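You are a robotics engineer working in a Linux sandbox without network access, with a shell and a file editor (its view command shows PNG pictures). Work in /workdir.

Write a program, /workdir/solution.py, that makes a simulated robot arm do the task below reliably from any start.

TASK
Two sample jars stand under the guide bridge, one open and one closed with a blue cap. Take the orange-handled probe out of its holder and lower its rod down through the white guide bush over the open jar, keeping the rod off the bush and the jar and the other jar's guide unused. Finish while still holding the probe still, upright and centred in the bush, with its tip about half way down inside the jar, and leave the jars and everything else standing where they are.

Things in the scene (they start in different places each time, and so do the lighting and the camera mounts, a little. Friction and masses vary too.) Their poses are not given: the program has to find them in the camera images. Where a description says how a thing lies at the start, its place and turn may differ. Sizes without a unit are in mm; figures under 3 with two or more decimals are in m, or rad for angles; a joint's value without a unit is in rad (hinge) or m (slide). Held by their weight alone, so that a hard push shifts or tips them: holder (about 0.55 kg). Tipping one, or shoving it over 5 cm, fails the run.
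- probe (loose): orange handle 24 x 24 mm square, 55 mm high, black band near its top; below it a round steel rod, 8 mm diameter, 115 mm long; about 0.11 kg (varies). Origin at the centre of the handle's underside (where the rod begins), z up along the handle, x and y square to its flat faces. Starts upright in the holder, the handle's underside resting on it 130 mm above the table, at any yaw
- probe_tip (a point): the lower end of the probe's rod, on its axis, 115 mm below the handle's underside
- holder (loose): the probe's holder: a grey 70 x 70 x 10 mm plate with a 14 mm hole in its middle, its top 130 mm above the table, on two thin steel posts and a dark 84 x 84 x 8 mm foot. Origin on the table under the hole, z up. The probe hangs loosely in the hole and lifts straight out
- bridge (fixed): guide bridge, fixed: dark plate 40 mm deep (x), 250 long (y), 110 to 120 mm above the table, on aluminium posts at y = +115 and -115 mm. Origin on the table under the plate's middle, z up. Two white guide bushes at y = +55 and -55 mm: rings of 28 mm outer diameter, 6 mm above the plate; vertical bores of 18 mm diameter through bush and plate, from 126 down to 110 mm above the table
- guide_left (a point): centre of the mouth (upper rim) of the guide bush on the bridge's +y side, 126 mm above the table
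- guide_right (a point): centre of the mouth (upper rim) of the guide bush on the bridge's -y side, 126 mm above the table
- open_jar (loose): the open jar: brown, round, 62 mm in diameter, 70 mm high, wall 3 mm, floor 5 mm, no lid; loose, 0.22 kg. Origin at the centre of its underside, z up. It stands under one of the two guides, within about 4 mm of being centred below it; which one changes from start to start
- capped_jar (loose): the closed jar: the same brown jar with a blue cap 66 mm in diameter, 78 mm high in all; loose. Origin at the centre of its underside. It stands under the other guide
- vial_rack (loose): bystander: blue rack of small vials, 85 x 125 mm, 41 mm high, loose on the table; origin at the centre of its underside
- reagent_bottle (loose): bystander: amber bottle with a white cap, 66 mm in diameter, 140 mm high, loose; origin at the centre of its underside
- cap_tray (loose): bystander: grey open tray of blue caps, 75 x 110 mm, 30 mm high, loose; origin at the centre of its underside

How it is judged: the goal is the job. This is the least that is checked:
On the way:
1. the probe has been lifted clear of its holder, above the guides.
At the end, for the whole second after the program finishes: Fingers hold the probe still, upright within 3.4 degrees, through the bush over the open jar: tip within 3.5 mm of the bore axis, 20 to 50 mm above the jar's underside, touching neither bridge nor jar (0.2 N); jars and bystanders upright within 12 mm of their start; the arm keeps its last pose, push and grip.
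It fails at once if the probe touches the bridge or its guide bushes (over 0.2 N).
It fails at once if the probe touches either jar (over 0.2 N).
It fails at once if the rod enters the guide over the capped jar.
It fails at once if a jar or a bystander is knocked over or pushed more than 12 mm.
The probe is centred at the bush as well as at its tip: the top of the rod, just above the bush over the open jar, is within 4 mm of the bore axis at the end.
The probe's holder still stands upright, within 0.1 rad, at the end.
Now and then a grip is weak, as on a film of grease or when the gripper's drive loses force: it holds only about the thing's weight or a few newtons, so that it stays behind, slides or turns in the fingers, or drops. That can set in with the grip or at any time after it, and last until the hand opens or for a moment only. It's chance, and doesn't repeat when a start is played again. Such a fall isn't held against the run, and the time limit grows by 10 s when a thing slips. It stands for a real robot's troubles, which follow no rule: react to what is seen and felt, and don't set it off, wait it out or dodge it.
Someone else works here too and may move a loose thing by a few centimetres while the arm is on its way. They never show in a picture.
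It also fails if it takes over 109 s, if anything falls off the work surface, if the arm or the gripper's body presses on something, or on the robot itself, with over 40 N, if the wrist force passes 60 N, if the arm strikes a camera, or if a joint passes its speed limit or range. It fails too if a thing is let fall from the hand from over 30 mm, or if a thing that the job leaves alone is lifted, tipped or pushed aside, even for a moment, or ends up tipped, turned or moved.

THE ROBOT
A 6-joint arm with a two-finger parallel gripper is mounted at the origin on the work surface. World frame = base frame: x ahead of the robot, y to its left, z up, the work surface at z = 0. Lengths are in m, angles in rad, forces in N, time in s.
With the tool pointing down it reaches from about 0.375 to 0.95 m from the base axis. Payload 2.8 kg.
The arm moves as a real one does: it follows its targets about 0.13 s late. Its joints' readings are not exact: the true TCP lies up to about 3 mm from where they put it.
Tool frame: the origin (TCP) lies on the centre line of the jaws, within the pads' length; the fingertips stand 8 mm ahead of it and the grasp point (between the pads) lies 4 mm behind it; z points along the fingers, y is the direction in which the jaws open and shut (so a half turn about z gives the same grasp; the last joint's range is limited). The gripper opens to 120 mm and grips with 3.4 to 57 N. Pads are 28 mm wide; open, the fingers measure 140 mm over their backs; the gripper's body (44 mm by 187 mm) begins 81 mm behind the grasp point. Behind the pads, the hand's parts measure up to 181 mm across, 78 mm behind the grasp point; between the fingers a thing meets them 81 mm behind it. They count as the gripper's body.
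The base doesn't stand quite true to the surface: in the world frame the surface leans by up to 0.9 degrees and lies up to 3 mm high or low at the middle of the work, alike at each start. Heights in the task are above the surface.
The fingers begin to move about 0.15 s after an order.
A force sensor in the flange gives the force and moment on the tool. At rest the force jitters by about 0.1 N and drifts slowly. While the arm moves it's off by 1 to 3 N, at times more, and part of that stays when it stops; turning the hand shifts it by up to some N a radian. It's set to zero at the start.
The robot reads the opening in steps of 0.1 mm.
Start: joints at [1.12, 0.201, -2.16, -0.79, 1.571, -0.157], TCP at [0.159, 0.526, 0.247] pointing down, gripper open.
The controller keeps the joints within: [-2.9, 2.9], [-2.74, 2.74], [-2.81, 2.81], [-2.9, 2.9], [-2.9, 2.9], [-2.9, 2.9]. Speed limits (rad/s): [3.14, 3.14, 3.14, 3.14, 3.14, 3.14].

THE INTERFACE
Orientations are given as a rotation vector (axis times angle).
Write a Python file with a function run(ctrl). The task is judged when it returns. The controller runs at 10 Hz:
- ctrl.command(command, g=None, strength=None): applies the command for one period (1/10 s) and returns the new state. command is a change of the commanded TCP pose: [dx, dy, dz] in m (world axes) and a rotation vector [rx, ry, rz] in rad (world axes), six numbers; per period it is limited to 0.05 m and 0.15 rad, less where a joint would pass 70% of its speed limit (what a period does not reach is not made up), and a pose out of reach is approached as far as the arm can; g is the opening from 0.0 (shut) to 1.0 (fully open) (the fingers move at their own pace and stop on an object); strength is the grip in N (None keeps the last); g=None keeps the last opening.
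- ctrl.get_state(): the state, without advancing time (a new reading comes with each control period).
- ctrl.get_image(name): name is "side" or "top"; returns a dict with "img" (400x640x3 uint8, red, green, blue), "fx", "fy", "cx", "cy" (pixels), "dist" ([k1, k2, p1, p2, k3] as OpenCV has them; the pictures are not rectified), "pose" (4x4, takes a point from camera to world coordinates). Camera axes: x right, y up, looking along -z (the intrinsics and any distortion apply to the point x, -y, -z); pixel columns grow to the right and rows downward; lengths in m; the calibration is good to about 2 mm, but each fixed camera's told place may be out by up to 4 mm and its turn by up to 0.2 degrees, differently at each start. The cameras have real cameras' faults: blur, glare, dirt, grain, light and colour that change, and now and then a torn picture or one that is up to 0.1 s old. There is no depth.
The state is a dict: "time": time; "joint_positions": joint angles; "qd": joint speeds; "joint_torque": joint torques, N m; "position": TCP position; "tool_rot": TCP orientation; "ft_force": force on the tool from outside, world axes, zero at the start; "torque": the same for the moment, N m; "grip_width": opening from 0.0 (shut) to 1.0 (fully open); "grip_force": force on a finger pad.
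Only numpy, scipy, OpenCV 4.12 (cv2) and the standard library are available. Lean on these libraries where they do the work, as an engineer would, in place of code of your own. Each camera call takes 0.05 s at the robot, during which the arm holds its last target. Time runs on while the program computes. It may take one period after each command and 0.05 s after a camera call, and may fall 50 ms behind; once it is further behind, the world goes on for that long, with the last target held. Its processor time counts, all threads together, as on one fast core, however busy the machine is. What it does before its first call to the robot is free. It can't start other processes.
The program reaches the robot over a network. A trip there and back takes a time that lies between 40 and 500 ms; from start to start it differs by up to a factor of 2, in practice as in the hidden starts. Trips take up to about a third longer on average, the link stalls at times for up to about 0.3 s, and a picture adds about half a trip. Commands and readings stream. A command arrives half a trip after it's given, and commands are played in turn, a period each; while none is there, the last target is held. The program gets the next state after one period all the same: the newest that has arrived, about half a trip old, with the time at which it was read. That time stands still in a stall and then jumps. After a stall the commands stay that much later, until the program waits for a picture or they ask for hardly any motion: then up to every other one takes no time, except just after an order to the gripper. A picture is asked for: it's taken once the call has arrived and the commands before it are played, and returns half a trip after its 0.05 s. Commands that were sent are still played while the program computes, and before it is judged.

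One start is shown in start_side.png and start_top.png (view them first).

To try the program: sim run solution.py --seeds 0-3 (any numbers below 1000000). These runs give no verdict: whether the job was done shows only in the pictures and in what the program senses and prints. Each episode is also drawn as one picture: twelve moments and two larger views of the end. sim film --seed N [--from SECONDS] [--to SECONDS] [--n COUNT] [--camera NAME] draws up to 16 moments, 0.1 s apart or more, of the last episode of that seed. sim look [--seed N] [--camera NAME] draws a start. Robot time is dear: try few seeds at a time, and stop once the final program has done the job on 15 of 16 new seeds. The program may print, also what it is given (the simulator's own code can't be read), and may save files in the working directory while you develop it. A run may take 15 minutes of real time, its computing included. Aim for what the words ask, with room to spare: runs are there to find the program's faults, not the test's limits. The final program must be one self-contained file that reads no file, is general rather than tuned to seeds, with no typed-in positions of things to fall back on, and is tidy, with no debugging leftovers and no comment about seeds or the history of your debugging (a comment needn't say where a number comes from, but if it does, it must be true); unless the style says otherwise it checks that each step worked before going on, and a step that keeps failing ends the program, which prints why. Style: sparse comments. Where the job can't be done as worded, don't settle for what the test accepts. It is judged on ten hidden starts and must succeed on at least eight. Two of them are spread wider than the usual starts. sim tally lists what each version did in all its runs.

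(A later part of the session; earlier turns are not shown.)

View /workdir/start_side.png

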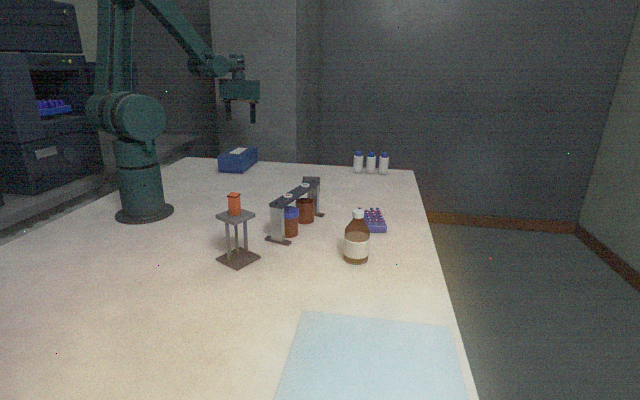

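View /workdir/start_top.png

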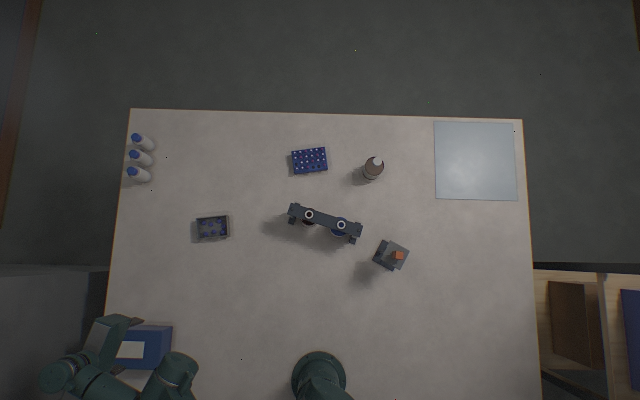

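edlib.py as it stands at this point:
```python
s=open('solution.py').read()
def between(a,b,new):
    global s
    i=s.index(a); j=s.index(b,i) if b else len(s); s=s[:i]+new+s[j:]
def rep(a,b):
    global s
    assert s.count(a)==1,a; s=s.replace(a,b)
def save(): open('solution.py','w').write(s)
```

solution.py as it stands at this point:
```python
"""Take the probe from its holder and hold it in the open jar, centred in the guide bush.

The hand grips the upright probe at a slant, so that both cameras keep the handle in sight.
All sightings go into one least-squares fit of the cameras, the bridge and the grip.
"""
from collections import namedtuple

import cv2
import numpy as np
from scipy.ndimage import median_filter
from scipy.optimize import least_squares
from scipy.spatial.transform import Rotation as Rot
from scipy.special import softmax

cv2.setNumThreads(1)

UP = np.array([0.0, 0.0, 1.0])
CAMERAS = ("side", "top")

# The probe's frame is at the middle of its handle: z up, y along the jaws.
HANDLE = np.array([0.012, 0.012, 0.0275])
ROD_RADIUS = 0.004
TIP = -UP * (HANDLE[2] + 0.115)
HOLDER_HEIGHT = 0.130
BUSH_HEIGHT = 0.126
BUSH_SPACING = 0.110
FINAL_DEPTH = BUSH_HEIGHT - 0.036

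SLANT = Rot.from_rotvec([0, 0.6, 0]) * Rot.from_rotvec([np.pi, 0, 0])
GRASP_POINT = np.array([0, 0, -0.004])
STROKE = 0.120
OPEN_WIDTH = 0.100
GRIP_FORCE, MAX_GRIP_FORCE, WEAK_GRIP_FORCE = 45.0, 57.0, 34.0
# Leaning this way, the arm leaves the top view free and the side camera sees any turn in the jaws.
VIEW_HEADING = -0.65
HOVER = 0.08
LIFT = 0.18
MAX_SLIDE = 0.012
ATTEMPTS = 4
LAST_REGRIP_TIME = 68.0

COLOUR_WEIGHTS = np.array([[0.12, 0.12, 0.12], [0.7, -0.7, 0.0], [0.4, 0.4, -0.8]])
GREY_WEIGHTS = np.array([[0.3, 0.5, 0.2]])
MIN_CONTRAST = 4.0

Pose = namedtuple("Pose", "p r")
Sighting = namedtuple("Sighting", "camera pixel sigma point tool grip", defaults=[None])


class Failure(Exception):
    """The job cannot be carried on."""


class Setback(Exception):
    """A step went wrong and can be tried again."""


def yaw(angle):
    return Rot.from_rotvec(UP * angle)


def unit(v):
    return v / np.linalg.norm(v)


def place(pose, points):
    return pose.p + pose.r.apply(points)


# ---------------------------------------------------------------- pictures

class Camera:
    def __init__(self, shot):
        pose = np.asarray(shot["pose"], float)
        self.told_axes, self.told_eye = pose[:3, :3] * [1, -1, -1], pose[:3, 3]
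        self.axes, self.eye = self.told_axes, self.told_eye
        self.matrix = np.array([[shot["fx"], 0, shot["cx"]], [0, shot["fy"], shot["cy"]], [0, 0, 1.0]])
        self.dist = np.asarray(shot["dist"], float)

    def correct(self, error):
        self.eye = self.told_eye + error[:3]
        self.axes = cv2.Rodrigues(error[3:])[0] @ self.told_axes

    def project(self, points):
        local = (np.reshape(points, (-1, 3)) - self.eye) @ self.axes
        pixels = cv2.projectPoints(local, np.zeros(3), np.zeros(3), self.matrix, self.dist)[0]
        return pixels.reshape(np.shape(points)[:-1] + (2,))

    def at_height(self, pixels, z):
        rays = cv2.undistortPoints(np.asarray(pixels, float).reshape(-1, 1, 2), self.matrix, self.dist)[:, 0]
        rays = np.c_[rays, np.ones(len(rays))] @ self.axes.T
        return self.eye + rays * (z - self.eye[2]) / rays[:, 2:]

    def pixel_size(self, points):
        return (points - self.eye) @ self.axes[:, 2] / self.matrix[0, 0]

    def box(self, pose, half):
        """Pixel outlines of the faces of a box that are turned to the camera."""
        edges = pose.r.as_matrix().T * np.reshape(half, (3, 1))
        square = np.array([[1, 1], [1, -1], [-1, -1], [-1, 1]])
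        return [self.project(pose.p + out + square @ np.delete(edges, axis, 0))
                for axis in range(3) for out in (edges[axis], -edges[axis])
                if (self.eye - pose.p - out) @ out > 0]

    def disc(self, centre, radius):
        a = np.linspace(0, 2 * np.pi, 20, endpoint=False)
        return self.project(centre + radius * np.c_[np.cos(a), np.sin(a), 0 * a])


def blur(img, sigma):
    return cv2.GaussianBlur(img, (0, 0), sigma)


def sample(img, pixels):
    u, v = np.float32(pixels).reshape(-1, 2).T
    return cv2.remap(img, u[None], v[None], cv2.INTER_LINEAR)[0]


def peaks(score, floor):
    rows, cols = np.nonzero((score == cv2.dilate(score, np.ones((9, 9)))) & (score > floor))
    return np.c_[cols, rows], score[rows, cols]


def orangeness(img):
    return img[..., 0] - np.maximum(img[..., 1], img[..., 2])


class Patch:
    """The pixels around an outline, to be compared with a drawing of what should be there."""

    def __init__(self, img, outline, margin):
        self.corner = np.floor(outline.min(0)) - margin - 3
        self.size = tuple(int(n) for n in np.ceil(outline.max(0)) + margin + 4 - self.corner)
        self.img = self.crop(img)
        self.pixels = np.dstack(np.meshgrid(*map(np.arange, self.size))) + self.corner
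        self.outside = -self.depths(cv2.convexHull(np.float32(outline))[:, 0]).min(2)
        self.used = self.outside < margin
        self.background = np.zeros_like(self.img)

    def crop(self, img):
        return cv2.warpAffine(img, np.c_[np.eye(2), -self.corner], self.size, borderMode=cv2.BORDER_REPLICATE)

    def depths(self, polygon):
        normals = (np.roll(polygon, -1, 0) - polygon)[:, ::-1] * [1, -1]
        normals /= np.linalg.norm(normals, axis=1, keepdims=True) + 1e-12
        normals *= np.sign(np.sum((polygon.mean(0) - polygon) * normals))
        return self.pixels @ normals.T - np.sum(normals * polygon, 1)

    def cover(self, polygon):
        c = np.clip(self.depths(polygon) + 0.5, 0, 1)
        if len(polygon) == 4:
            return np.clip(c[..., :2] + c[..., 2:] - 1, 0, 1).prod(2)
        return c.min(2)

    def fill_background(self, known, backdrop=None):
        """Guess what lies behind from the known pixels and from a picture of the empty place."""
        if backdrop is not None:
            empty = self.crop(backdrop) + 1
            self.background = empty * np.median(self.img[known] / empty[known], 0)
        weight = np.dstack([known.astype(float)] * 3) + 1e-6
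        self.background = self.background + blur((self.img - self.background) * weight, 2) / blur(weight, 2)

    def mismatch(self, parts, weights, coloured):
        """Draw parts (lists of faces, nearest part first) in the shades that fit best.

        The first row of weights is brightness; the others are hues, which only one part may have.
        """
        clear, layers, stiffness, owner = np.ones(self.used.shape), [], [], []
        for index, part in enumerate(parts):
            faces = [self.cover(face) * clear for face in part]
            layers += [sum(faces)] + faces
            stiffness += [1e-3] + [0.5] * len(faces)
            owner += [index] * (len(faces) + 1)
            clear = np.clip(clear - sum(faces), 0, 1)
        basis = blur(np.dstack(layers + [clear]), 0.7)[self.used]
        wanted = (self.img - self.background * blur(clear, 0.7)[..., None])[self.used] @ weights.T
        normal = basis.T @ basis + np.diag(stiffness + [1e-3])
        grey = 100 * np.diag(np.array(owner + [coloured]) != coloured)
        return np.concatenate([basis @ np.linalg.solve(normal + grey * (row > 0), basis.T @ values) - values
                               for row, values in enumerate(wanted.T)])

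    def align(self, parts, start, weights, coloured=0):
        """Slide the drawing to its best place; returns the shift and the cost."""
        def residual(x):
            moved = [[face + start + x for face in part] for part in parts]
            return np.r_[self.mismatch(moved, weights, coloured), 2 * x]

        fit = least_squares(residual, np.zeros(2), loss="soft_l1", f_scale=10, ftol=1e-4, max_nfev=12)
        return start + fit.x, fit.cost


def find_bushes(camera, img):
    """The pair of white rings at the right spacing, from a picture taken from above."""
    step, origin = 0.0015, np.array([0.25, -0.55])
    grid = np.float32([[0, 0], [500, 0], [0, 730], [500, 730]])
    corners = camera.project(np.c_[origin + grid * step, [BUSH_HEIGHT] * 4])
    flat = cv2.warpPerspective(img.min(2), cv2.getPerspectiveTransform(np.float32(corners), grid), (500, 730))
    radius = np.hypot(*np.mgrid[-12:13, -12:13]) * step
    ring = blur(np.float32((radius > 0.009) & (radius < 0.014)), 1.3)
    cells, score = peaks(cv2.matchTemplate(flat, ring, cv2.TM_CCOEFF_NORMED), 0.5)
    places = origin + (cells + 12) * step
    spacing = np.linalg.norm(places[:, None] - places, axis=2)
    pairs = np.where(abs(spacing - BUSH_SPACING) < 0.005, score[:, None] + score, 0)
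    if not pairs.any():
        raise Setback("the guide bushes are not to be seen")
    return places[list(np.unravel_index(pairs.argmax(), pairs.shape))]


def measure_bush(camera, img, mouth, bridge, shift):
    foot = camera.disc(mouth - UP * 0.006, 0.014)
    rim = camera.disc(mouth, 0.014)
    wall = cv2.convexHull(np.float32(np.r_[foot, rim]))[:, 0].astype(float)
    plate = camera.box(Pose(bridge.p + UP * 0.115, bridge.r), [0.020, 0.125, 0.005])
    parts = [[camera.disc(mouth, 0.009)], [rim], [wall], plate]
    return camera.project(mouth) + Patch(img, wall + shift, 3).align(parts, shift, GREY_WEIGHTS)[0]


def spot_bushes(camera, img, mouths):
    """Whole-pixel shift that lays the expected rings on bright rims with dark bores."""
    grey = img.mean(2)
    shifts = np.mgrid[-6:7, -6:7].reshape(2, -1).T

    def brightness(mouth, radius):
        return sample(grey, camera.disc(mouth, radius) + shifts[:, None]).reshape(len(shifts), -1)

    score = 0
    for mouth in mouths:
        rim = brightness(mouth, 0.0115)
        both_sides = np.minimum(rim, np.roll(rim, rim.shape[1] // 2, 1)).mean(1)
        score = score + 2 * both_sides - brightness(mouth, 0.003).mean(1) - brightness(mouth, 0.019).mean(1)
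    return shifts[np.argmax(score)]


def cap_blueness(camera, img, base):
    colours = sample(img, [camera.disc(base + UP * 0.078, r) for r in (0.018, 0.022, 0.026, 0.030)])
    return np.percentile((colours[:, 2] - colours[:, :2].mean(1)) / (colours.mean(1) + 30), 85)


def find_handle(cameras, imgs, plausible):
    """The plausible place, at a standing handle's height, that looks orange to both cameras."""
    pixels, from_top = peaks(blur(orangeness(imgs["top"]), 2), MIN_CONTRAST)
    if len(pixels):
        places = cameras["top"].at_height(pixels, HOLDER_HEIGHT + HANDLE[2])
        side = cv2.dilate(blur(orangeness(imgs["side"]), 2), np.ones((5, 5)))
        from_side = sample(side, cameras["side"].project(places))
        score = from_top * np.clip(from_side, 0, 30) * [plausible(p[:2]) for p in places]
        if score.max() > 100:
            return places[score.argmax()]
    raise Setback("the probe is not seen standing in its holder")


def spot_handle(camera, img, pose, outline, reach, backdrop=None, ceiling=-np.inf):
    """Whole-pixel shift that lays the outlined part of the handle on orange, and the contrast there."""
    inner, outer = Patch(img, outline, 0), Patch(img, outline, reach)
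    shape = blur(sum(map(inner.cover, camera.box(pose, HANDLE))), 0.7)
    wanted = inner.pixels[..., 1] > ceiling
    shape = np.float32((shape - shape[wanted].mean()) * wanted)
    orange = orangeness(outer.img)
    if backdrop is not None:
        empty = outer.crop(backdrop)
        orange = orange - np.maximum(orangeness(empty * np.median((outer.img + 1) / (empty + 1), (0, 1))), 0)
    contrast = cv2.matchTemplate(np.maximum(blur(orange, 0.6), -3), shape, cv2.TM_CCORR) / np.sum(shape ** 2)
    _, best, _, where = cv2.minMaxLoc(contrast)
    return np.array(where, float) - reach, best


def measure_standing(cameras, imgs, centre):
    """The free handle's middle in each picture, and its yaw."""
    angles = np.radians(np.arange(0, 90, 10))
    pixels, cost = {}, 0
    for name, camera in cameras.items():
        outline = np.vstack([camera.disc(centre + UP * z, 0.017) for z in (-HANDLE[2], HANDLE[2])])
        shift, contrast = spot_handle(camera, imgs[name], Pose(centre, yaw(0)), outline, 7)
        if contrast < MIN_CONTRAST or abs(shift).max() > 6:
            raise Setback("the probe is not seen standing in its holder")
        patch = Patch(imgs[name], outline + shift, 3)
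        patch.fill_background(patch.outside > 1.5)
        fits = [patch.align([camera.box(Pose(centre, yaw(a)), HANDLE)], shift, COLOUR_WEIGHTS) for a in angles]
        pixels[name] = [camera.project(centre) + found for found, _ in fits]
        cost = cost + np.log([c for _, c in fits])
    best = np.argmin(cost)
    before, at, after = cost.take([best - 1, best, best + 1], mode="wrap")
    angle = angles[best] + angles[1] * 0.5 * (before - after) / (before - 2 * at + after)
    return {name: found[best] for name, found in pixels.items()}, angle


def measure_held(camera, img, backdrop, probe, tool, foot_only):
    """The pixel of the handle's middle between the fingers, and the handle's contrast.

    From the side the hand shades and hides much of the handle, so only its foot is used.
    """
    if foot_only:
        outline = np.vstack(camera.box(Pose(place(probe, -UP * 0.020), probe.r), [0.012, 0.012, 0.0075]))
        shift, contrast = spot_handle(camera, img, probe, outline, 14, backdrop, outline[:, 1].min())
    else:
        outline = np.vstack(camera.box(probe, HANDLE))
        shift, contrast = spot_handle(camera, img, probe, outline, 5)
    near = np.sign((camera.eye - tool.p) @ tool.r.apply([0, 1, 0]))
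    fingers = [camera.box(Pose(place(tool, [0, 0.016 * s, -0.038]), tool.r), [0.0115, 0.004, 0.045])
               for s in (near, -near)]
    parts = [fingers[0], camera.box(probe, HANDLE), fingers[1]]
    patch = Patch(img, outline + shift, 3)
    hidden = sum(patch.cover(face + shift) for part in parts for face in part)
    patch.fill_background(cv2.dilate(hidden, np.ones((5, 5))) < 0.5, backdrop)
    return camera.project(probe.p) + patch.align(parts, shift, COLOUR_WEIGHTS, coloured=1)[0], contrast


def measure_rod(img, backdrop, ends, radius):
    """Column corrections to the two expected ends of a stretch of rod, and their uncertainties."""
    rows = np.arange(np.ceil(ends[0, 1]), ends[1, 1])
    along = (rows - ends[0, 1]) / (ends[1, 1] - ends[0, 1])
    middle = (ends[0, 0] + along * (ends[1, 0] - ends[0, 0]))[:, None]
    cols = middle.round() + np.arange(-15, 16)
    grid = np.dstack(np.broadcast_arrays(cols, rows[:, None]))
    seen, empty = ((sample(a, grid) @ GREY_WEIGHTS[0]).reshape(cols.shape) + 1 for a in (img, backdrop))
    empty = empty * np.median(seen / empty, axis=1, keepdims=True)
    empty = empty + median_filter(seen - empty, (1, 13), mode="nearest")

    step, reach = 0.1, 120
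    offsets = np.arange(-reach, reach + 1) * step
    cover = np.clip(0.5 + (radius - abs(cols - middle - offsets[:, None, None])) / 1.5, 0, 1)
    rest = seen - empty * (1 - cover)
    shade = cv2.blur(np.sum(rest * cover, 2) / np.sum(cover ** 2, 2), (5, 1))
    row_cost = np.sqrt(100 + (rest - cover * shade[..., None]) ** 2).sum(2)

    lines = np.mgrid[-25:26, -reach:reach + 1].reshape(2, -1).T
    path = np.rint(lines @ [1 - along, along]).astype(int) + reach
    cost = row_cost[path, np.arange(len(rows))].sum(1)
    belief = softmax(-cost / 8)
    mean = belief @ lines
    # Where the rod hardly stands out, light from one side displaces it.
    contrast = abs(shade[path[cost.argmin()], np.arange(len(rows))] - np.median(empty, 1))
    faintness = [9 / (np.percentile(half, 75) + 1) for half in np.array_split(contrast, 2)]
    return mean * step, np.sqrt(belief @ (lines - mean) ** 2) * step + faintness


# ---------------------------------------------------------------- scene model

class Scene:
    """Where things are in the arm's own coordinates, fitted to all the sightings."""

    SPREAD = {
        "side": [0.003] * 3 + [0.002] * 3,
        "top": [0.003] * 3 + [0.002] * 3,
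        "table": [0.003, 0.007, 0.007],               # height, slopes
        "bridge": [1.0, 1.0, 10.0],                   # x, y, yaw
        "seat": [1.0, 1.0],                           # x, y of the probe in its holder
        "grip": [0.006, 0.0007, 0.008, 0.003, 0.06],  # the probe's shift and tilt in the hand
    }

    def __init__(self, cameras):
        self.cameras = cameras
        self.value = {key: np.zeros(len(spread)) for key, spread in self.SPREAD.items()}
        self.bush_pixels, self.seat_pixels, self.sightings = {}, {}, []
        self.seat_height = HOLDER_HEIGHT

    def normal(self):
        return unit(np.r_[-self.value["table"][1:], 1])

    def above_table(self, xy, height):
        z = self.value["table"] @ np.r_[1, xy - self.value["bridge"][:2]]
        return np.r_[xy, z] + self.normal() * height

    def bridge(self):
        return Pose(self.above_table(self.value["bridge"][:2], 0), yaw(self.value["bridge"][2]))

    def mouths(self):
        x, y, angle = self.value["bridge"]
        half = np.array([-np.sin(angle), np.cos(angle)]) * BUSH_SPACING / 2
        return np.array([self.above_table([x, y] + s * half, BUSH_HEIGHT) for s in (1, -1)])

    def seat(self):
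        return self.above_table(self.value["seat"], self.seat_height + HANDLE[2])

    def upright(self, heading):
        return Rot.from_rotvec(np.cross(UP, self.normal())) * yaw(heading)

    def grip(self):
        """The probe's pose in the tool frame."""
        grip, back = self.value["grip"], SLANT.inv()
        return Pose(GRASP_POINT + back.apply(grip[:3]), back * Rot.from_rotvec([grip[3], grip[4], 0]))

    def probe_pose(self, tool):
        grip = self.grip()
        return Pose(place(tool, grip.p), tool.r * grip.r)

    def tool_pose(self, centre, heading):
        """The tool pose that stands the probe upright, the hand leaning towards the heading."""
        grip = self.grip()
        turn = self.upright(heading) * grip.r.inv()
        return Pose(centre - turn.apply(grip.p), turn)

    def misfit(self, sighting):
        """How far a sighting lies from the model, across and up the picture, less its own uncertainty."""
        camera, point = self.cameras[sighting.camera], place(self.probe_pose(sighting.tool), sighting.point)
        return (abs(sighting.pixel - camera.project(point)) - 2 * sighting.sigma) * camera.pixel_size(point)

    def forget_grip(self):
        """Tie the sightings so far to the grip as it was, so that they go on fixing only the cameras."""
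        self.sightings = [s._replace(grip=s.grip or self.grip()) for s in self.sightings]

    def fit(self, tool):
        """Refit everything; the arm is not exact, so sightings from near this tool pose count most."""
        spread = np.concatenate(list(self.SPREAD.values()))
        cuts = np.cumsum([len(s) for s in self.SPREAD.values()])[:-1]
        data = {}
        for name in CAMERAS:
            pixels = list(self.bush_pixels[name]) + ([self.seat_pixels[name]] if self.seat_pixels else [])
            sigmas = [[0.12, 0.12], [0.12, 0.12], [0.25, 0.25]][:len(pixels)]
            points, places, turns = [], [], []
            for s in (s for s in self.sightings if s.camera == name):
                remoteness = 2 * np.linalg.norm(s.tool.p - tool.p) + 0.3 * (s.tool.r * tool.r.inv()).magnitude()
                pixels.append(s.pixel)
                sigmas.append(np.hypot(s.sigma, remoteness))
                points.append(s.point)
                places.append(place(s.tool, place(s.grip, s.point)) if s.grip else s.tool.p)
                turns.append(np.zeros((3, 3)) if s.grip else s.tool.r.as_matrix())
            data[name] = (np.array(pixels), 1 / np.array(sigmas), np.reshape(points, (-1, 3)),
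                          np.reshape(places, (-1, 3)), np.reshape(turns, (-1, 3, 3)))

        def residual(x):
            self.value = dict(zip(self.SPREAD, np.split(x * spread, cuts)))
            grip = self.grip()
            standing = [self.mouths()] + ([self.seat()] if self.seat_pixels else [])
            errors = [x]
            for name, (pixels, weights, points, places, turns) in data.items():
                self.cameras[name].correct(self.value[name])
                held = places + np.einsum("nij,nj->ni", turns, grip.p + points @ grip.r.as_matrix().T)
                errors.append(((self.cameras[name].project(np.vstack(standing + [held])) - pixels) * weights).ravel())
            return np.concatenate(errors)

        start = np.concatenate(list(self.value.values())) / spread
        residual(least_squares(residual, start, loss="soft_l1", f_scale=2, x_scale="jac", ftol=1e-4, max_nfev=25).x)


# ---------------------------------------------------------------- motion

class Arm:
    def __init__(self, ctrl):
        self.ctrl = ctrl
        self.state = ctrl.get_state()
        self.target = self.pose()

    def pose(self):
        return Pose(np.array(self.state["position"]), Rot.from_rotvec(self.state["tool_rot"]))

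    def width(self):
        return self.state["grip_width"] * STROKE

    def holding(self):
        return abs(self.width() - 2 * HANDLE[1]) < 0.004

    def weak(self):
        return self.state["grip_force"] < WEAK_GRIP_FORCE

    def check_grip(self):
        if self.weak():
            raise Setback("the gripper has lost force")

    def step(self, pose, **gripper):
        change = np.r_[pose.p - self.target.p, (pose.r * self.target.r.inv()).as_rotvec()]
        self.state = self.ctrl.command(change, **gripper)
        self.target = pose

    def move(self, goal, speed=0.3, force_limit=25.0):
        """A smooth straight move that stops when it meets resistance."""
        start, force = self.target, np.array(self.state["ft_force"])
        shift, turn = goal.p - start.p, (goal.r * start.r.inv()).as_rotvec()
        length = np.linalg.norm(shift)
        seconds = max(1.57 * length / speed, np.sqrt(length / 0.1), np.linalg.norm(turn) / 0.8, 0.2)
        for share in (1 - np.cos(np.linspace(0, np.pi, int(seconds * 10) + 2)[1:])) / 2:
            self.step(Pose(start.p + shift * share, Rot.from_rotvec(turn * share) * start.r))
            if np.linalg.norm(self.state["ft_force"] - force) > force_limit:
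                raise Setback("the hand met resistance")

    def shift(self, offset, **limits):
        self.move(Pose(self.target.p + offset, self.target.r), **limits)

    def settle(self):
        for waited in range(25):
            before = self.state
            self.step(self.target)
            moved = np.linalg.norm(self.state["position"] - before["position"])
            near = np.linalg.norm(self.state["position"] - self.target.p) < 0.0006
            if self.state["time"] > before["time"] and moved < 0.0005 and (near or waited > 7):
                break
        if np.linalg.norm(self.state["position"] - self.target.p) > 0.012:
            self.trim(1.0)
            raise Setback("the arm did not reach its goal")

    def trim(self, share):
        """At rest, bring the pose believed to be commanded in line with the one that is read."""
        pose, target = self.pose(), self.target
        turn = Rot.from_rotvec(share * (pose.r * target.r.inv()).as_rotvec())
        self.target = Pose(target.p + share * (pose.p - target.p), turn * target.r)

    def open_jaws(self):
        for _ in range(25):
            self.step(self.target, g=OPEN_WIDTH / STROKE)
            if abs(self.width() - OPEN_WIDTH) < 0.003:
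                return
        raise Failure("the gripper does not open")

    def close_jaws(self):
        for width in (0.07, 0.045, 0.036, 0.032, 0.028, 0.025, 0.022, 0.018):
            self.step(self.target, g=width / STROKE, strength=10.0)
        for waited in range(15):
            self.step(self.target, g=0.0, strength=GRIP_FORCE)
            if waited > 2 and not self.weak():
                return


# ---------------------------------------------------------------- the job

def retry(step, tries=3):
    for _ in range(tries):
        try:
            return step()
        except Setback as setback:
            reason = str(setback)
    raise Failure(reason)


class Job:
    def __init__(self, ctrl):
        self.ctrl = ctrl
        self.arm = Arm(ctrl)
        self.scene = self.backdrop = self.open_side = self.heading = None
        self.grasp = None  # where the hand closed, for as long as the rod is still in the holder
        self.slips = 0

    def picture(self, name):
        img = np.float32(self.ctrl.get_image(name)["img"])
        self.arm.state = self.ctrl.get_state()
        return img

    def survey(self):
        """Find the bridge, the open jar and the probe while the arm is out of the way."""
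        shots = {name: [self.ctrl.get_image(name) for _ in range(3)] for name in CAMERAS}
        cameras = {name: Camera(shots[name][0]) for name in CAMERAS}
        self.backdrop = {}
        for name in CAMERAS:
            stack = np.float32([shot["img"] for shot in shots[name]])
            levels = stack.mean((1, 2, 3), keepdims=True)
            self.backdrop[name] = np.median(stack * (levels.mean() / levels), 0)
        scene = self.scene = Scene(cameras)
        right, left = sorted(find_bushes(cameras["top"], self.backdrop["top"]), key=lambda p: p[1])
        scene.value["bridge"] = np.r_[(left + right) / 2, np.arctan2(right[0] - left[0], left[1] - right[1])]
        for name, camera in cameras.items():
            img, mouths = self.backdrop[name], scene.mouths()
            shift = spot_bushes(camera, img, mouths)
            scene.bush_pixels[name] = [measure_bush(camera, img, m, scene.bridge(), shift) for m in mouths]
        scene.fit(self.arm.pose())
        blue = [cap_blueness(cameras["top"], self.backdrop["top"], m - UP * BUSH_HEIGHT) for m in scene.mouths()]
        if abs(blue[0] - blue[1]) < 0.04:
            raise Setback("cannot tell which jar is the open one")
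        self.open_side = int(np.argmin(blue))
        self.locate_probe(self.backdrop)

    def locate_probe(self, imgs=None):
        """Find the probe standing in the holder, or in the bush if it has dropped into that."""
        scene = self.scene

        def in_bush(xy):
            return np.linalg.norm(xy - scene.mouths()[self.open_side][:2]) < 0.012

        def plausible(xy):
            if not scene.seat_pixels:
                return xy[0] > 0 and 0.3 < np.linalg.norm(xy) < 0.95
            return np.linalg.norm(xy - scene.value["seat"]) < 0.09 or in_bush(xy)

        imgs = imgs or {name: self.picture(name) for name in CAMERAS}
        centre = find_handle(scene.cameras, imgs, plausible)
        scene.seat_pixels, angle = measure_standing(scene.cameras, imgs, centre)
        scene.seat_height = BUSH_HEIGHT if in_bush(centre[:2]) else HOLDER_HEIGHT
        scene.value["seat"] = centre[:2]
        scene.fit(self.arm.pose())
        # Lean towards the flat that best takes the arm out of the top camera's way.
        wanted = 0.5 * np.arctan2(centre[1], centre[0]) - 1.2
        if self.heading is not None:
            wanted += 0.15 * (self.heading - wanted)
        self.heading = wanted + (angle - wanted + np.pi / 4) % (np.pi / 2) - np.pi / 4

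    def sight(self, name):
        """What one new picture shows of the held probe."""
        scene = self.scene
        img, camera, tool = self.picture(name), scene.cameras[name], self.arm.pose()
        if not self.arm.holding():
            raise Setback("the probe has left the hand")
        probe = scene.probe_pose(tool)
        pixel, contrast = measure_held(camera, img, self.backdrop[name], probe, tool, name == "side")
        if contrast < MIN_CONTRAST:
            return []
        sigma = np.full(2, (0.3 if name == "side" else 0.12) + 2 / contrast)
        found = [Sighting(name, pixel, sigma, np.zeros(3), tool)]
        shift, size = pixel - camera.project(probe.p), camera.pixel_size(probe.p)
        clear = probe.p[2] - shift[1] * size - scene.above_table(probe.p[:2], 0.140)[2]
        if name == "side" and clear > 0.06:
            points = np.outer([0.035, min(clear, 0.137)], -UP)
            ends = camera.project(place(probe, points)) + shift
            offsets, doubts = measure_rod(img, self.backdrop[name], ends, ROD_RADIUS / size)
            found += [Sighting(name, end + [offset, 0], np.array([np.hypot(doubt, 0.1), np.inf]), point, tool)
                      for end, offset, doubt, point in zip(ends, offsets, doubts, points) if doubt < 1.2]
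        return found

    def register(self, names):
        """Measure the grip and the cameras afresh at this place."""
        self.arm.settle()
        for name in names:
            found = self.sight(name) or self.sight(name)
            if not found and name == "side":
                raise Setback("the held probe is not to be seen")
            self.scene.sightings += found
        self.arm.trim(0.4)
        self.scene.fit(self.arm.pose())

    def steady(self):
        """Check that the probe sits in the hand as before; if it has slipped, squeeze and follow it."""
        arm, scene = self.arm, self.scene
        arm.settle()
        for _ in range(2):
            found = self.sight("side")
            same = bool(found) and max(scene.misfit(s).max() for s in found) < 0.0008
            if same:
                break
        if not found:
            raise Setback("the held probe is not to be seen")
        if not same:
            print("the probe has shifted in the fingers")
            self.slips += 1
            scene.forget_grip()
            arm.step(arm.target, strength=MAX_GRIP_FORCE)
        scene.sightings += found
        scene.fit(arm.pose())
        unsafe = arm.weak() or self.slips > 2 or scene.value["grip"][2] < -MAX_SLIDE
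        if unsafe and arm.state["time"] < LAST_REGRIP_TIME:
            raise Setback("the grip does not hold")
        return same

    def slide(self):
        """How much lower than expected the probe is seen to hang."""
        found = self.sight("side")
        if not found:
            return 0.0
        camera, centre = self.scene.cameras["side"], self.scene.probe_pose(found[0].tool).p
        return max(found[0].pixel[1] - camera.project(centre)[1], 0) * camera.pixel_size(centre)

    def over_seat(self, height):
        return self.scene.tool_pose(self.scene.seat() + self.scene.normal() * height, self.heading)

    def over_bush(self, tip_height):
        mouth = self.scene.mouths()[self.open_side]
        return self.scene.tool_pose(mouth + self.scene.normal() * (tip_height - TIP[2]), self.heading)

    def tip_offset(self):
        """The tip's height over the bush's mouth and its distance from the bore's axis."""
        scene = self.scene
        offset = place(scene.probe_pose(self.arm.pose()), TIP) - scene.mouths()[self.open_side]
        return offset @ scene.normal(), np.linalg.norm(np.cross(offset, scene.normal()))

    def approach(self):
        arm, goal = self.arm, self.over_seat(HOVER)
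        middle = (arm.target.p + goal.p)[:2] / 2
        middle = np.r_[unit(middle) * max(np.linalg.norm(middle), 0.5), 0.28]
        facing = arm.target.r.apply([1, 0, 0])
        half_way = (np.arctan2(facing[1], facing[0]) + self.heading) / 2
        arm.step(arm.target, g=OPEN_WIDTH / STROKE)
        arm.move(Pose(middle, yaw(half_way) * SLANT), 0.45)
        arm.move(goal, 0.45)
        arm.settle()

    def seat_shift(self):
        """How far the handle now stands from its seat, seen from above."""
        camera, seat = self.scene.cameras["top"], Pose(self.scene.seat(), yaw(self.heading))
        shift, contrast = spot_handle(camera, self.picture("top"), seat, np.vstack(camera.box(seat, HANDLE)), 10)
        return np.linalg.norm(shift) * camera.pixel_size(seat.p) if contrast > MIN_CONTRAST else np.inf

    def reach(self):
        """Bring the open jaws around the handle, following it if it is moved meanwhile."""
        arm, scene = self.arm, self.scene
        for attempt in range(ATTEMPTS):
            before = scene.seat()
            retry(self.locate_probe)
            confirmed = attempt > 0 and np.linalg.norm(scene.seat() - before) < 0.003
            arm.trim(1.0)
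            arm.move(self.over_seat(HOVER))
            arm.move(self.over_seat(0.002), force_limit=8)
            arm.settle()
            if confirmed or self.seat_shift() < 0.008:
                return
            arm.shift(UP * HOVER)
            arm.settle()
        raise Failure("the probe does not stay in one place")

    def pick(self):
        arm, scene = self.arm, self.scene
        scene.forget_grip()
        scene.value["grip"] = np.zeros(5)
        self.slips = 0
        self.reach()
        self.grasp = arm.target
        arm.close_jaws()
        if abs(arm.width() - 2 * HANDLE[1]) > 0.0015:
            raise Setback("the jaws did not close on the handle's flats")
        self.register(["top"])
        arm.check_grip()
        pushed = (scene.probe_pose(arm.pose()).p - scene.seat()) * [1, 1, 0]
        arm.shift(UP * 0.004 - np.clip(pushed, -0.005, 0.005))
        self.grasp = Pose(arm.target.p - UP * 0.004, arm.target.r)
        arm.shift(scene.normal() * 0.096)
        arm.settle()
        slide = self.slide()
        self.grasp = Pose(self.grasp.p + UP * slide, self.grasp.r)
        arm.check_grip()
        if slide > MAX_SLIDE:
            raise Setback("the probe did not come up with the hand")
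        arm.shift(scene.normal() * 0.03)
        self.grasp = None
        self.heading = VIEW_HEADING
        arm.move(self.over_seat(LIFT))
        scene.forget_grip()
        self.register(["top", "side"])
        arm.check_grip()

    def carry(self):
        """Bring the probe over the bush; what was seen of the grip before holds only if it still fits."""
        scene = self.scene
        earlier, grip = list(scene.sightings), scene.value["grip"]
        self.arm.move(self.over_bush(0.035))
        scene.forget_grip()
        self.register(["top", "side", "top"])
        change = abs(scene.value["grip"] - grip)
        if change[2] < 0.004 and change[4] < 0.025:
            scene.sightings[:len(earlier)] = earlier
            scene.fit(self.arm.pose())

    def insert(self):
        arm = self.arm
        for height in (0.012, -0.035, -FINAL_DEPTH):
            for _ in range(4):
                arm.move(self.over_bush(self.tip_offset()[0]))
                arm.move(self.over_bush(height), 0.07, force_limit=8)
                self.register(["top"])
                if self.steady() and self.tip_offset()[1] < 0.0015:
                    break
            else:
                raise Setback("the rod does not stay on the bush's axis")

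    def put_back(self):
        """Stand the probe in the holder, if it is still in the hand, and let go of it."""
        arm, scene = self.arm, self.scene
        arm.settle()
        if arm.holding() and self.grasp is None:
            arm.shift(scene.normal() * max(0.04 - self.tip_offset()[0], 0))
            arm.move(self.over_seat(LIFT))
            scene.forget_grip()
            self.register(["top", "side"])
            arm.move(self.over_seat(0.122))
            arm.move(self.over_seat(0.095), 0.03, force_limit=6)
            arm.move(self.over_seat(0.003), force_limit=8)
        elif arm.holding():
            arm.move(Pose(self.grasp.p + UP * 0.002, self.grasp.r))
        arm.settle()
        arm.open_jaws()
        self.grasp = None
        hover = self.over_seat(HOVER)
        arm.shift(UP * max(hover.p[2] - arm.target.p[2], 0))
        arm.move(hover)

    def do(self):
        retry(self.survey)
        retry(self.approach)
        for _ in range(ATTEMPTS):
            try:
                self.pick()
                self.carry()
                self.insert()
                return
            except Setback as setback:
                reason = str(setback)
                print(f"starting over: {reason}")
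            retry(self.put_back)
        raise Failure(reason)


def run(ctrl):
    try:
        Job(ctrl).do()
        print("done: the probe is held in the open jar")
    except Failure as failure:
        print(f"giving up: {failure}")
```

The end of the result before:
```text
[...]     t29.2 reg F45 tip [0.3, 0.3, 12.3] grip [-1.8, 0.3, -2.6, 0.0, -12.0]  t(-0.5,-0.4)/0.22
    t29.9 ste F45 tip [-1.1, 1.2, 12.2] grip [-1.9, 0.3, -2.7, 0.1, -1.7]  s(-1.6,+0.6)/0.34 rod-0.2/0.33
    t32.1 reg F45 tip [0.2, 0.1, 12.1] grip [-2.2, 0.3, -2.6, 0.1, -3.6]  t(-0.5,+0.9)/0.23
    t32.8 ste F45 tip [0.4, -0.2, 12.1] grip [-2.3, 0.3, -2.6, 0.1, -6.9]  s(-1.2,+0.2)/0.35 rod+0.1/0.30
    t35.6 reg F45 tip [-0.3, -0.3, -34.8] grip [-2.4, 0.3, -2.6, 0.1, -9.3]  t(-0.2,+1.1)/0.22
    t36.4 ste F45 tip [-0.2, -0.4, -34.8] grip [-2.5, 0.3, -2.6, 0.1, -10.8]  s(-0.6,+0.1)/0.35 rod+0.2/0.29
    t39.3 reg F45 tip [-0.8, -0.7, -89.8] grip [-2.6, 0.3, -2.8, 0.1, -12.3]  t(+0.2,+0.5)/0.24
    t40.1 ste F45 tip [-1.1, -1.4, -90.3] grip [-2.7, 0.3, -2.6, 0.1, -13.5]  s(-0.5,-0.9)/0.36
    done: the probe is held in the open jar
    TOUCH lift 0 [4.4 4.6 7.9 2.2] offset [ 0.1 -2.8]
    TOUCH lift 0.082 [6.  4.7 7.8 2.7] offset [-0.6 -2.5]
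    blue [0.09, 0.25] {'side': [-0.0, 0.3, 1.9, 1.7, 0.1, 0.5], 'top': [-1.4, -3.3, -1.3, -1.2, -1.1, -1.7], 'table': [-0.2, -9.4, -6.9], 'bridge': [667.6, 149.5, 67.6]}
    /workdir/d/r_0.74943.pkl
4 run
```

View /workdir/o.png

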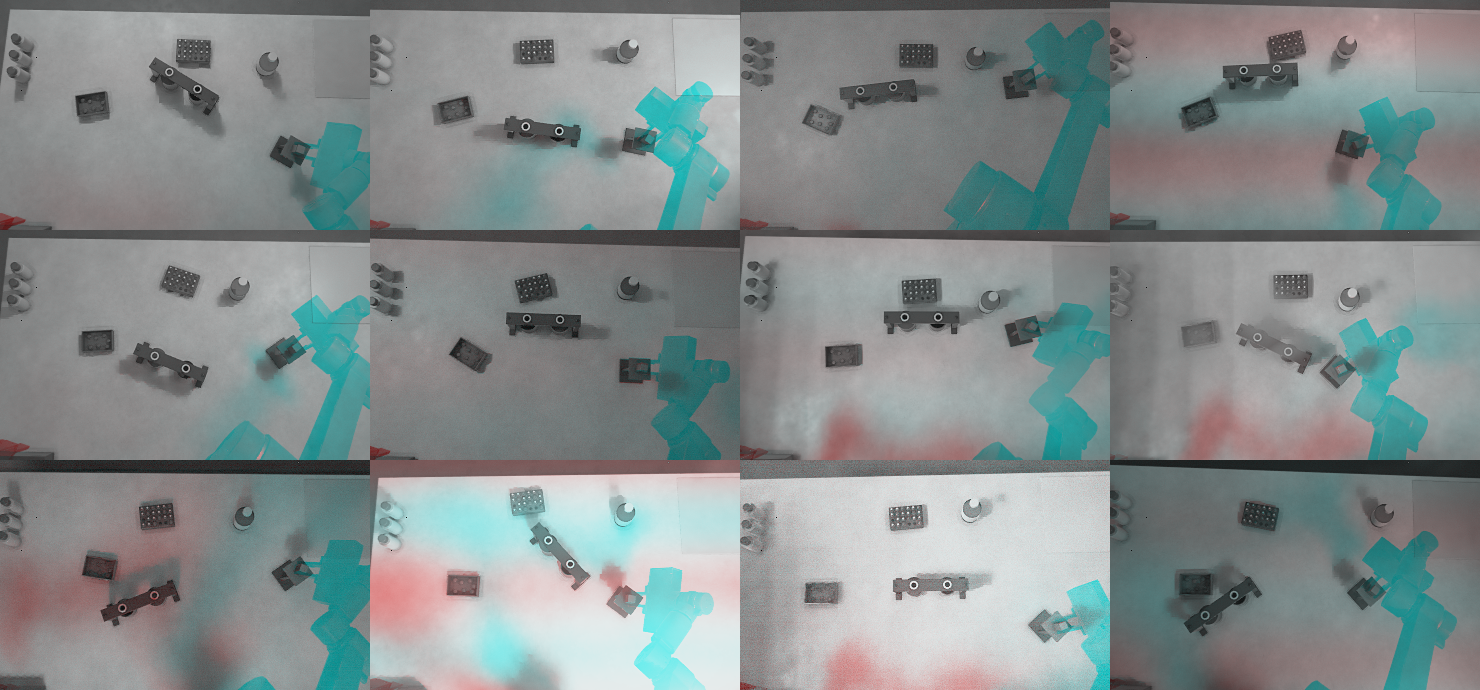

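```bash
cd /workdir; cat > ed.py <<'E'
from edlib import *
rep('LAST_REGRIP_TIME = 68.0','LAST_REGRIP_TIME = 62.0')
between('    def register(','    def slide(','''    def register(self, names):
        """Add sightings from this place and refit."""
        self.arm.settle()
        for name in names:
            self.scene.sightings += self.sight(name) or self.sight(name)
        self.arm.trim(0.7)
        self.scene.fit(self.arm.pose())

    def steady(self):
        """Check that the probe sits in the hand as before; if it has slipped, squeeze and follow it."""
        arm, scene = self.arm, self.scene
        arm.settle()
        for _ in range(2):
            found = self.sight("side")
            shifted = any(scene.misfit(s).max() > 0.0008 for s in found)
            if found and not shifted:
                break
        if shifted:
            print("the probe has shifted in the fingers")
            self.slips += 1
            scene.forget_grip()
            arm.step(arm.target, strength=MAX_GRIP_FORCE)
        scene.sightings += found
        scene.fit(arm.pose())
        unsafe = arm.weak() or self.slips > 2 or scene.value["grip"][2] < -MAX_SLIDE
        if unsafe and arm.state["time"] < LAST_REGRIP_TIME:
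            raise Setback("the grip does not hold")
        return not shifted

''')
between('    def pick(','        pushed =','''    def grip(self):
        arm, scene = self.arm, self.scene
        scene.forget_grip()
        scene.value["grip"] = np.zeros(5)
        arm.open_jaws()
        arm.close_jaws()
        if abs(arm.width() - 2 * HANDLE[1]) > 0.0015:
            raise Setback("the jaws did not close on the handle's flats")
        self.register(["top"])
        arm.step(arm.target)

    def pick(self):
        arm, scene = self.arm, self.scene
        self.reach()
        self.grasp, self.slips = arm.target, 0
        for _ in range(ATTEMPTS):
            self.grip()
            if not arm.weak():
                break
            print("the grip is weak")
        arm.check_grip()
''')
between('    def insert(','    def put_back','''    def insert(self):
        """Lower the rod in stages, centring it and checking the grip at each."""
        arm = self.arm
        if {s.camera for s in self.scene.sightings if s.grip is None} != set(CAMERAS):
            raise Setback("the held probe is not seen by both cameras")
        for height in (0.012, -0.035, -FINAL_DEPTH):
            for _ in range(ATTEMPTS):
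                arm.move(self.over_bush(self.tip_offset()[0]))
                arm.move(self.over_bush(height), 0.07, force_limit=10)
                self.register(["top"])
                arm.move(self.over_bush(height))
                if self.steady() and self.tip_offset()[1] < 0.0012:
                    break
            else:
                raise Setback("the rod does not stay on the bush's axis")

''')
rep('self.over_seat(0.002), force_limit=8','self.over_seat(0.002), force_limit=10')
save()
E
python3 ed.py
cat > inj1.py <<'E'

_st=Job.steady; _n=[0]
def _s2(s):
    r=_st(s); _n[0]+=1
    if _n[0]==2: raise Setback('INJECTED')
    return r
Job.steady=_s2
_l2=Job.locate_probe; _m=[0]
def _l3(s,*a):
    _l2(s,*a); _m[0]+=1
    if _m[0]==2: s.scene.value['seat']=s.scene.value['seat']+yaw(s.heading).apply([.012,.016,0])[:2]
Job.locate_probe=_l3
E
cat > inj2.py <<'E'

_st=Job.steady; _n=[0]
def _s2(s):
    _n[0]+=1
    if _n[0]==2:
        for g in [.25]*6+[0]*6: s.arm.step(s.arm.target,g=g)
    return _st(s)
Job.steady=_s2
E
cat solution.py hook.py inj1.py > devinj1.py; cat solution.py hook.py inj2.py > devinj2.py; (sim run devinj1.py --seeds 18,19; sim run devinj2.py --seeds 20) | cut -c1-170
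```

```text
seed 18: ran (102.51 s, 1.42 s of it while the program computed)
  peaks (forces smoothed over 0.04 s; joint_speed as a share of its limit): {'wrist_N': 3.39, 'joint_speed': 0.23}
  printed:
    t5.4 seat [ 607.3 -112.2  159.3] head -59.3
    t12.7 seat [ 607.4 -112.3  159.5] head -59.1
    seat_shift 19.6; t19.9 seat [ 607.4 -112.4  159.3] head -59.5
    seat_shift 0.0; t26.5 reg F45 tip [113.0, -348.8, -107.2] grip [0.3, 0.1, 1.7, 0.0, 0.0]  t(-0.0,-0.1)/0.15
    slide 2.1; t33.7 reg F45 tip [113.8, -350.4, 66.6] grip [-0.3, 0.2, -1.8, 0.1, -22.4]  t(-0.0,+0.3)/0.17 s(+1.1,-0.2)/0.35 rod+0.5/0.44 rod-0.0/0.27
    t39.5 reg F45 tip [-1.7, 2.2, 35.6] grip [1.7, 0.2, -0.8, -0.0, 9.6]  t(+0.0,-0.1)/0.16 s(-1.2,+0.3)/0.35 rod+0.9/0.42 rod-0.1/0.27 t(-0.1,-0.1)/0.16
    t42.3 reg F45 tip [-0.4, -0.3, 11.7] grip [1.6, 0.2, -0.8, -0.0, 7.5]  t(+0.3,+0.4)/0.16
    t43.5 ste F45 tip [-0.7, -0.4, 11.1] grip [1.6, 0.2, -0.7, -0.0, 7.3]  s(-0.6,-0.1)/0.35 rod+0.7/0.48 rod-0.1/0.31
    t46.7 reg F45 tip [0.6, -0.6, -34.6] grip [1.4, 0.1, -0.7, -0.0, 4.4]  t(+0.1,+0.5)/0.15
    t47.9 ste F45 tip [-0.3, 0.4, -35.6] grip [1.4, 0.1, -0.7, -0.0, 8.3]  s(+0.3,+0.2)/0.38 rod-0.1/0.42 rod-0.4/0.17
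    starting over: INJECTED
    t54.5 reg F45 tip [112.9, -350.4, 68.0] grip [0.1, 0.3, -2.5, 0.0, -15.6]  t(-0.1,+0.1)/0.17 s(+0.5,-0.1)/0.36 rod+0.1/0.50 rod+0.0/0.27
    t63.1 seat [ 606.3 -114.5  159.5] head -38.4
    seat_shift 0.0; t69.6 reg F45 tip [109.7, -348.1, -106.2] grip [-0.3, 0.1, 0.0, 0.0, 0.0]  t(-0.0,-0.0)/0.15
    slide 3.3; t77.0 reg F45 tip [115.9, -352.0, 66.0] grip [-0.7, 0.2, -4.0, 0.1, -33.2]  t(-0.0,+0.2)/0.18 s(+1.2,-0.2)/0.36 rod-0.4/0.51 rod+0.0/0.21
    t82.8 reg F45 tip [-1.6, 1.5, 35.7] grip [1.3, 0.3, -2.9, 0.0, -5.1]  t(-0.1,-0.1)/0.16 s(-1.3,+0.4)/0.35 rod+1.1/0.49 rod-0.2/0.41 t(-0.0,-0.1)/0.16
    t85.7 reg F45 tip [-0.4, -0.3, 11.6] grip [1.3, 0.1, -3.0, 0.0, -7.2]  t(+0.3,+0.4)/0.16
    t87.9 ste F45 tip [-0.5, 0.8, 12.0] grip [1.3, 0.1, -2.9, 0.0, -2.2]  s(+0.1,-0.1)/0.36 rod+0.2/0.38 rod-0.3/0.30
    t91.2 reg F45 tip [0.5, -0.7, -34.9] grip [1.2, 0.0, -2.9, 0.0, -4.3]  t(+0.1,+0.4)/0.15
    t92.6 ste F45 tip [-0.4, -0.1, -35.6] grip [1.2, 0.0, -2.9, 0.0, -2.3]  s(-0.8,+0.0)/0.38 rod+0.7/0.48 rod-0.2/0.17
    t96.1 reg F45 tip [0.2, -0.2, -90.0] grip [1.0, -0.1, -3.0, 0.0, -5.4]  t(+0.1,+0.6)/0.16
    t97.4 ste F45 tip [-1.0, -0.7, -90.5] grip [1.0, -0.1, -2.6, 0.0, -5.9]  s(+0.1,-1.0)/0.35
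    t99.0 reg F45 tip [-0.3, -0.2, -90.6] grip [0.9, -0.2, -2.6, 0.0, -7.3]  t(-0.0,+0.4)/0.15
    t100.9 ste F45 tip [0.2, -0.1, -90.0] grip [0.9, -0.2, -2.5, 0.0, -7.6]  s(-0.0,-0.7)/0.37
    done: the probe is held in the open jar
    blue [0.1, 0.38] {'side': [-2.3, -0.7, -1.6, -0.3, -0.6, -0.1], 'top': [-2.3, -1.3, -0.1, -0.3, -0.4, 0.7], 'table': [1.3, 1.7, -1.8], 'bridge': [470.2, 185.7, -457.1
    /workdir/d/r_0.74710.pkl
seed 19: ran (78.35 s, 1.51 s of it while the program computed)
  peaks (forces smoothed over 0.04 s; joint_speed as a share of its limit): {'wrist_N': 3.05, 'joint_speed': 0.23}
  printed:
    t3.4 seat [ 574.5 -255.8  158.1] head -50.3
    t10.1 seat [ 574.3 -254.9  158.4] head -49.8
    seat_shift 20.3; t15.9 seat [ 574.5 -255.2  158.4] head -51.2
    seat_shift 3.2; t21.6 reg F45 tip [-25.4, -350.6, -108.5] grip [1.6, 0.2, -0.5, 0.0, 0.0]  t(-0.1,-0.1)/0.18
    slide 0.0; t27.4 reg F45 tip [-25.8, -351.1, 71.6] grip [2.2, 0.4, -0.6, 0.0, -10.4]  t(-0.1,+0.2)/0.19 s(-0.2,-0.1)/0.36 rod+0.5/0.19 rod-0.1/0.21
    t31.6 reg F45 tip [-1.9, 2.0, 35.3] grip [0.4, 0.2, -0.1, 0.0, -5.5]  t(+0.0,-0.1)/0.18 s(+0.5,+0.1)/0.36 rod-0.2/0.30 rod+0.1/0.28 t(-0.1,+0.1)/0.18
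    t34.0 reg F45 tip [0.1, 0.1, 12.1] grip [1.2, 0.4, -0.0, 0.1, -6.6]  t(+0.2,-0.4)/0.18
    t34.9 ste F45 tip [-0.2, -0.1, 11.6] grip [1.2, 0.3, 0.2, 0.1, -7.4]  s(+0.2,-0.3)/0.37 rod-1.3/0.50 rod+0.2/0.36
    t37.4 reg F45 tip [0.1, -0.4, -34.9] grip [1.2, 0.3, 0.2, 0.1, -8.8]  t(+0.0,+0.3)/0.18
    t38.3 ste F45 tip [-0.1, -0.3, -35.7] grip [1.1, 0.3, 0.2, 0.1, -9.0]  s(-0.3,-0.1)/0.36 rod+0.2/0.28 rod-0.1/0.31
    starting over: INJECTED
    t43.8 reg F45 tip [-28.2, -350.2, 70.6] grip [1.8, 0.6, -0.1, 0.0, -2.0]  t(-0.2,-0.2)/0.19 s(-0.6,-0.1)/0.36 rod+0.3/0.23 rod-0.1/0.22
    t51.1 seat [ 571.6 -257.4  158.4] head -39.1
    seat_shift 3.2; t56.6 reg F45 tip [-28.6, -350.2, -107.0] grip [2.2, 0.0, 0.6, 0.0, 0.0]  t(-0.0,-0.0)/0.18
    slide 0.2; t62.1 reg F45 tip [-26.5, -350.2, 69.7] grip [2.1, 0.3, -0.5, 0.0, -12.7]  t(-0.0,+0.2)/0.19 s(-0.0,-0.1)/0.37 rod+0.4/0.20 rod-0.1/0.22
    t66.5 reg F45 tip [-1.2, 0.9, 35.9] grip [2.2, 0.1, 0.1, 0.0, -7.6]  t(+0.0,-0.1)/0.18 s(-0.0,+0.1)/0.36 rod-0.5/0.30 rod+0.2/0.32 t(-0.1,-0.0)/0.18
    t68.5 reg F45 tip [0.3, -0.0, 12.2] grip [2.2, 0.2, -0.2, 0.1, -11.2]  t(-0.1,+0.3)/0.18
    t69.5 ste F45 tip [-0.5, -0.2, 11.5] grip [2.1, 0.1, 0.2, 0.1, -13.8]  s(+0.4,-0.7)/0.35 rod-0.9/0.41 rod+0.3/0.30
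    t72.0 reg F45 tip [0.0, -0.3, -35.0] grip [2.0, 0.1, 0.2, 0.1, -15.0]  t(+0.0,+0.3)/0.18
    t73.1 ste F45 tip [-0.4, -0.1, -35.9] grip [2.0, 0.1, 0.1, 0.1, -14.3]  s(-0.3,+0.2)/0.36 rod+0.2/0.28 rod-0.3/0.30
    t75.9 reg F45 tip [0.0, -0.5, -90.1] grip [1.9, 0.1, 0.0, 0.1, -16.0]  t(-0.1,+0.5)/0.18
    t76.8 ste F45 tip [-0.3, -1.2, -91.0] grip [1.9, 0.1, -0.0, 0.1, -16.1]  s(-0.2,+0.3)/0.37
    done: the probe is held in the open jar
    blue [0.23, 0.08] {'side': [-2.4, -1.4, 0.5, -0.0, -0.4, -0.6], 'top': [-3.5, -3.1, 0.3, -0.8, 0.7, -1.7], 'table': [-1.1, 0.2, -4.9], 'bridge': [634.4, 134.9, -661.9
    /workdir/d/r_0.75525.pkl
seed 18 drawn, picture: /workdir/pics/film_34_18.png
seed 19 drawn, picture: /workdir/pics/film_34_19.png
2 run
seed 20: ran (64.64 s, 1.13 s of it while the program computed)
  peaks (forces smoothed over 0.04 s; joint_speed as a share of its limit): {'wrist_N': 2.94, 'joint_speed': 0.24}
  printed:
    t3.4 seat [ 555.3 -195.7  158. ] head -57.2
    t10.0 seat [ 555.2 -194.8  158.1] head -56.9
    seat_shift 3.2; t14.4 reg F45 tip [-46.6, -293.4, -107.5] grip [0.3, 0.0, 0.0, 0.0, 0.0]  t(-0.0,-0.0)/0.17
    slide 1.0; t20.6 reg F45 tip [-44.8, -294.1, 69.3] grip [1.1, -0.1, -1.3, 0.0, -6.4]  t(+0.1,+0.1)/0.16 s(+0.4,-0.0)/0.39 rod+0.1/0.44 rod-0.0/0.24
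    t24.8 reg F45 tip [-1.5, 2.9, 34.1] grip [0.2, 0.2, -1.7, -0.0, 6.8]  t(-0.1,-0.0)/0.16 s(-0.5,+0.2)/0.39 rod-0.1/0.55 t(-0.0,-0.1)/0.17
    t27.2 reg F45 tip [-0.1, 0.2, 12.3] grip [0.1, 0.1, -1.3, 0.0, -1.1]  t(-0.5,+0.2)/0.17
    t28.2 ste F45 tip [-0.5, 0.3, 11.6] grip [0.1, 0.1, -1.3, 0.0, 0.0]  s(-0.0,-0.2)/0.39 rod-0.4/1.13 rod-0.1/0.39
    t30.9 reg F45 tip [-0.0, -0.7, -34.9] grip [0.0, 0.1, -1.3, 0.0, -1.8]  t(+0.1,+0.5)/0.17
    t33.2 ste F0 tip [-0.2, -0.1, -35.1] grip [0.0, 0.1, -1.3, 0.0, -1.8] 
    starting over: the probe has left the hand
    t37.9 seat [600.   96.6 153.2] head -37.0
    seat_shift 3.2; t44.0 reg F45 tip [-2.0, -0.3, -116.8] grip [1.3, -0.3, -4.1, 0.0, 0.0]  t(+0.1,+0.1)/0.17
    slide 0.0; t49.7 reg F45 tip [-1.3, -0.3, 64.9] grip [1.9, 0.2, -4.2, -0.0, 8.3]  t(-0.1,-0.0)/0.17 s(+0.3,+0.1)/0.36 rod-0.1/0.50 rod-0.0/0.56
    t52.8 reg F45 tip [1.3, -0.7, 35.8] grip [0.9, 0.2, -3.5, 0.0, -9.5]  t(+0.0,-0.2)/0.17 s(+0.4,+0.1)/0.37 rod-0.4/0.66 rod+0.1/0.38 t(-0.1,+0.2)/0.17
    t55.0 reg F45 tip [0.0, -0.0, 12.1] grip [1.3, 0.3, -3.9, 0.0, -3.1]  t(+0.2,-0.0)/0.16
    t56.0 ste F45 tip [0.1, -0.1, 12.3] grip [1.3, 0.2, -3.8, 0.0, -4.1]  s(-0.4,-0.3)/0.37 rod+0.1/1.05 rod+0.0/0.35
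    t58.4 reg F45 tip [0.2, -0.4, -34.9] grip [1.3, 0.2, -3.8, 0.0, -4.6]  t(+0.2,+0.2)/0.18
    t59.4 ste F45 tip [-0.2, -0.4, -35.6] grip [1.3, 0.2, -3.8, 0.0, -4.1]  s(+0.0,+0.2)/0.37 rod-0.2/0.46 rod-0.1/0.33
    t62.2 reg F45 tip [-0.1, -0.2, -90.0] grip [1.3, 0.1, -3.8, 0.0, -5.2]  t(+0.4,+0.4)/0.18
    t63.1 ste F45 tip [-0.4, -0.2, -90.4] grip [1.3, 0.1, -3.6, 0.0, -5.5]  s(+0.3,-1.2)/0.37
    done: the probe is held in the open jar
    blue [0.18, 0.43] {'side': [-0.2, -0.8, 2.8, 1.3, -0.4, -0.5], 'top': [-0.1, -1.0, -1.1, 0.4, -0.6, -0.2], 'table': [-0.0, -0.1, -1.3], 'bridge': [597.7, 41.9, -73.4]
    /workdir/d/r_0.74633.pkl
seed 20 drawn, picture: /workdir/pics/film_35_20.png
1 run
```

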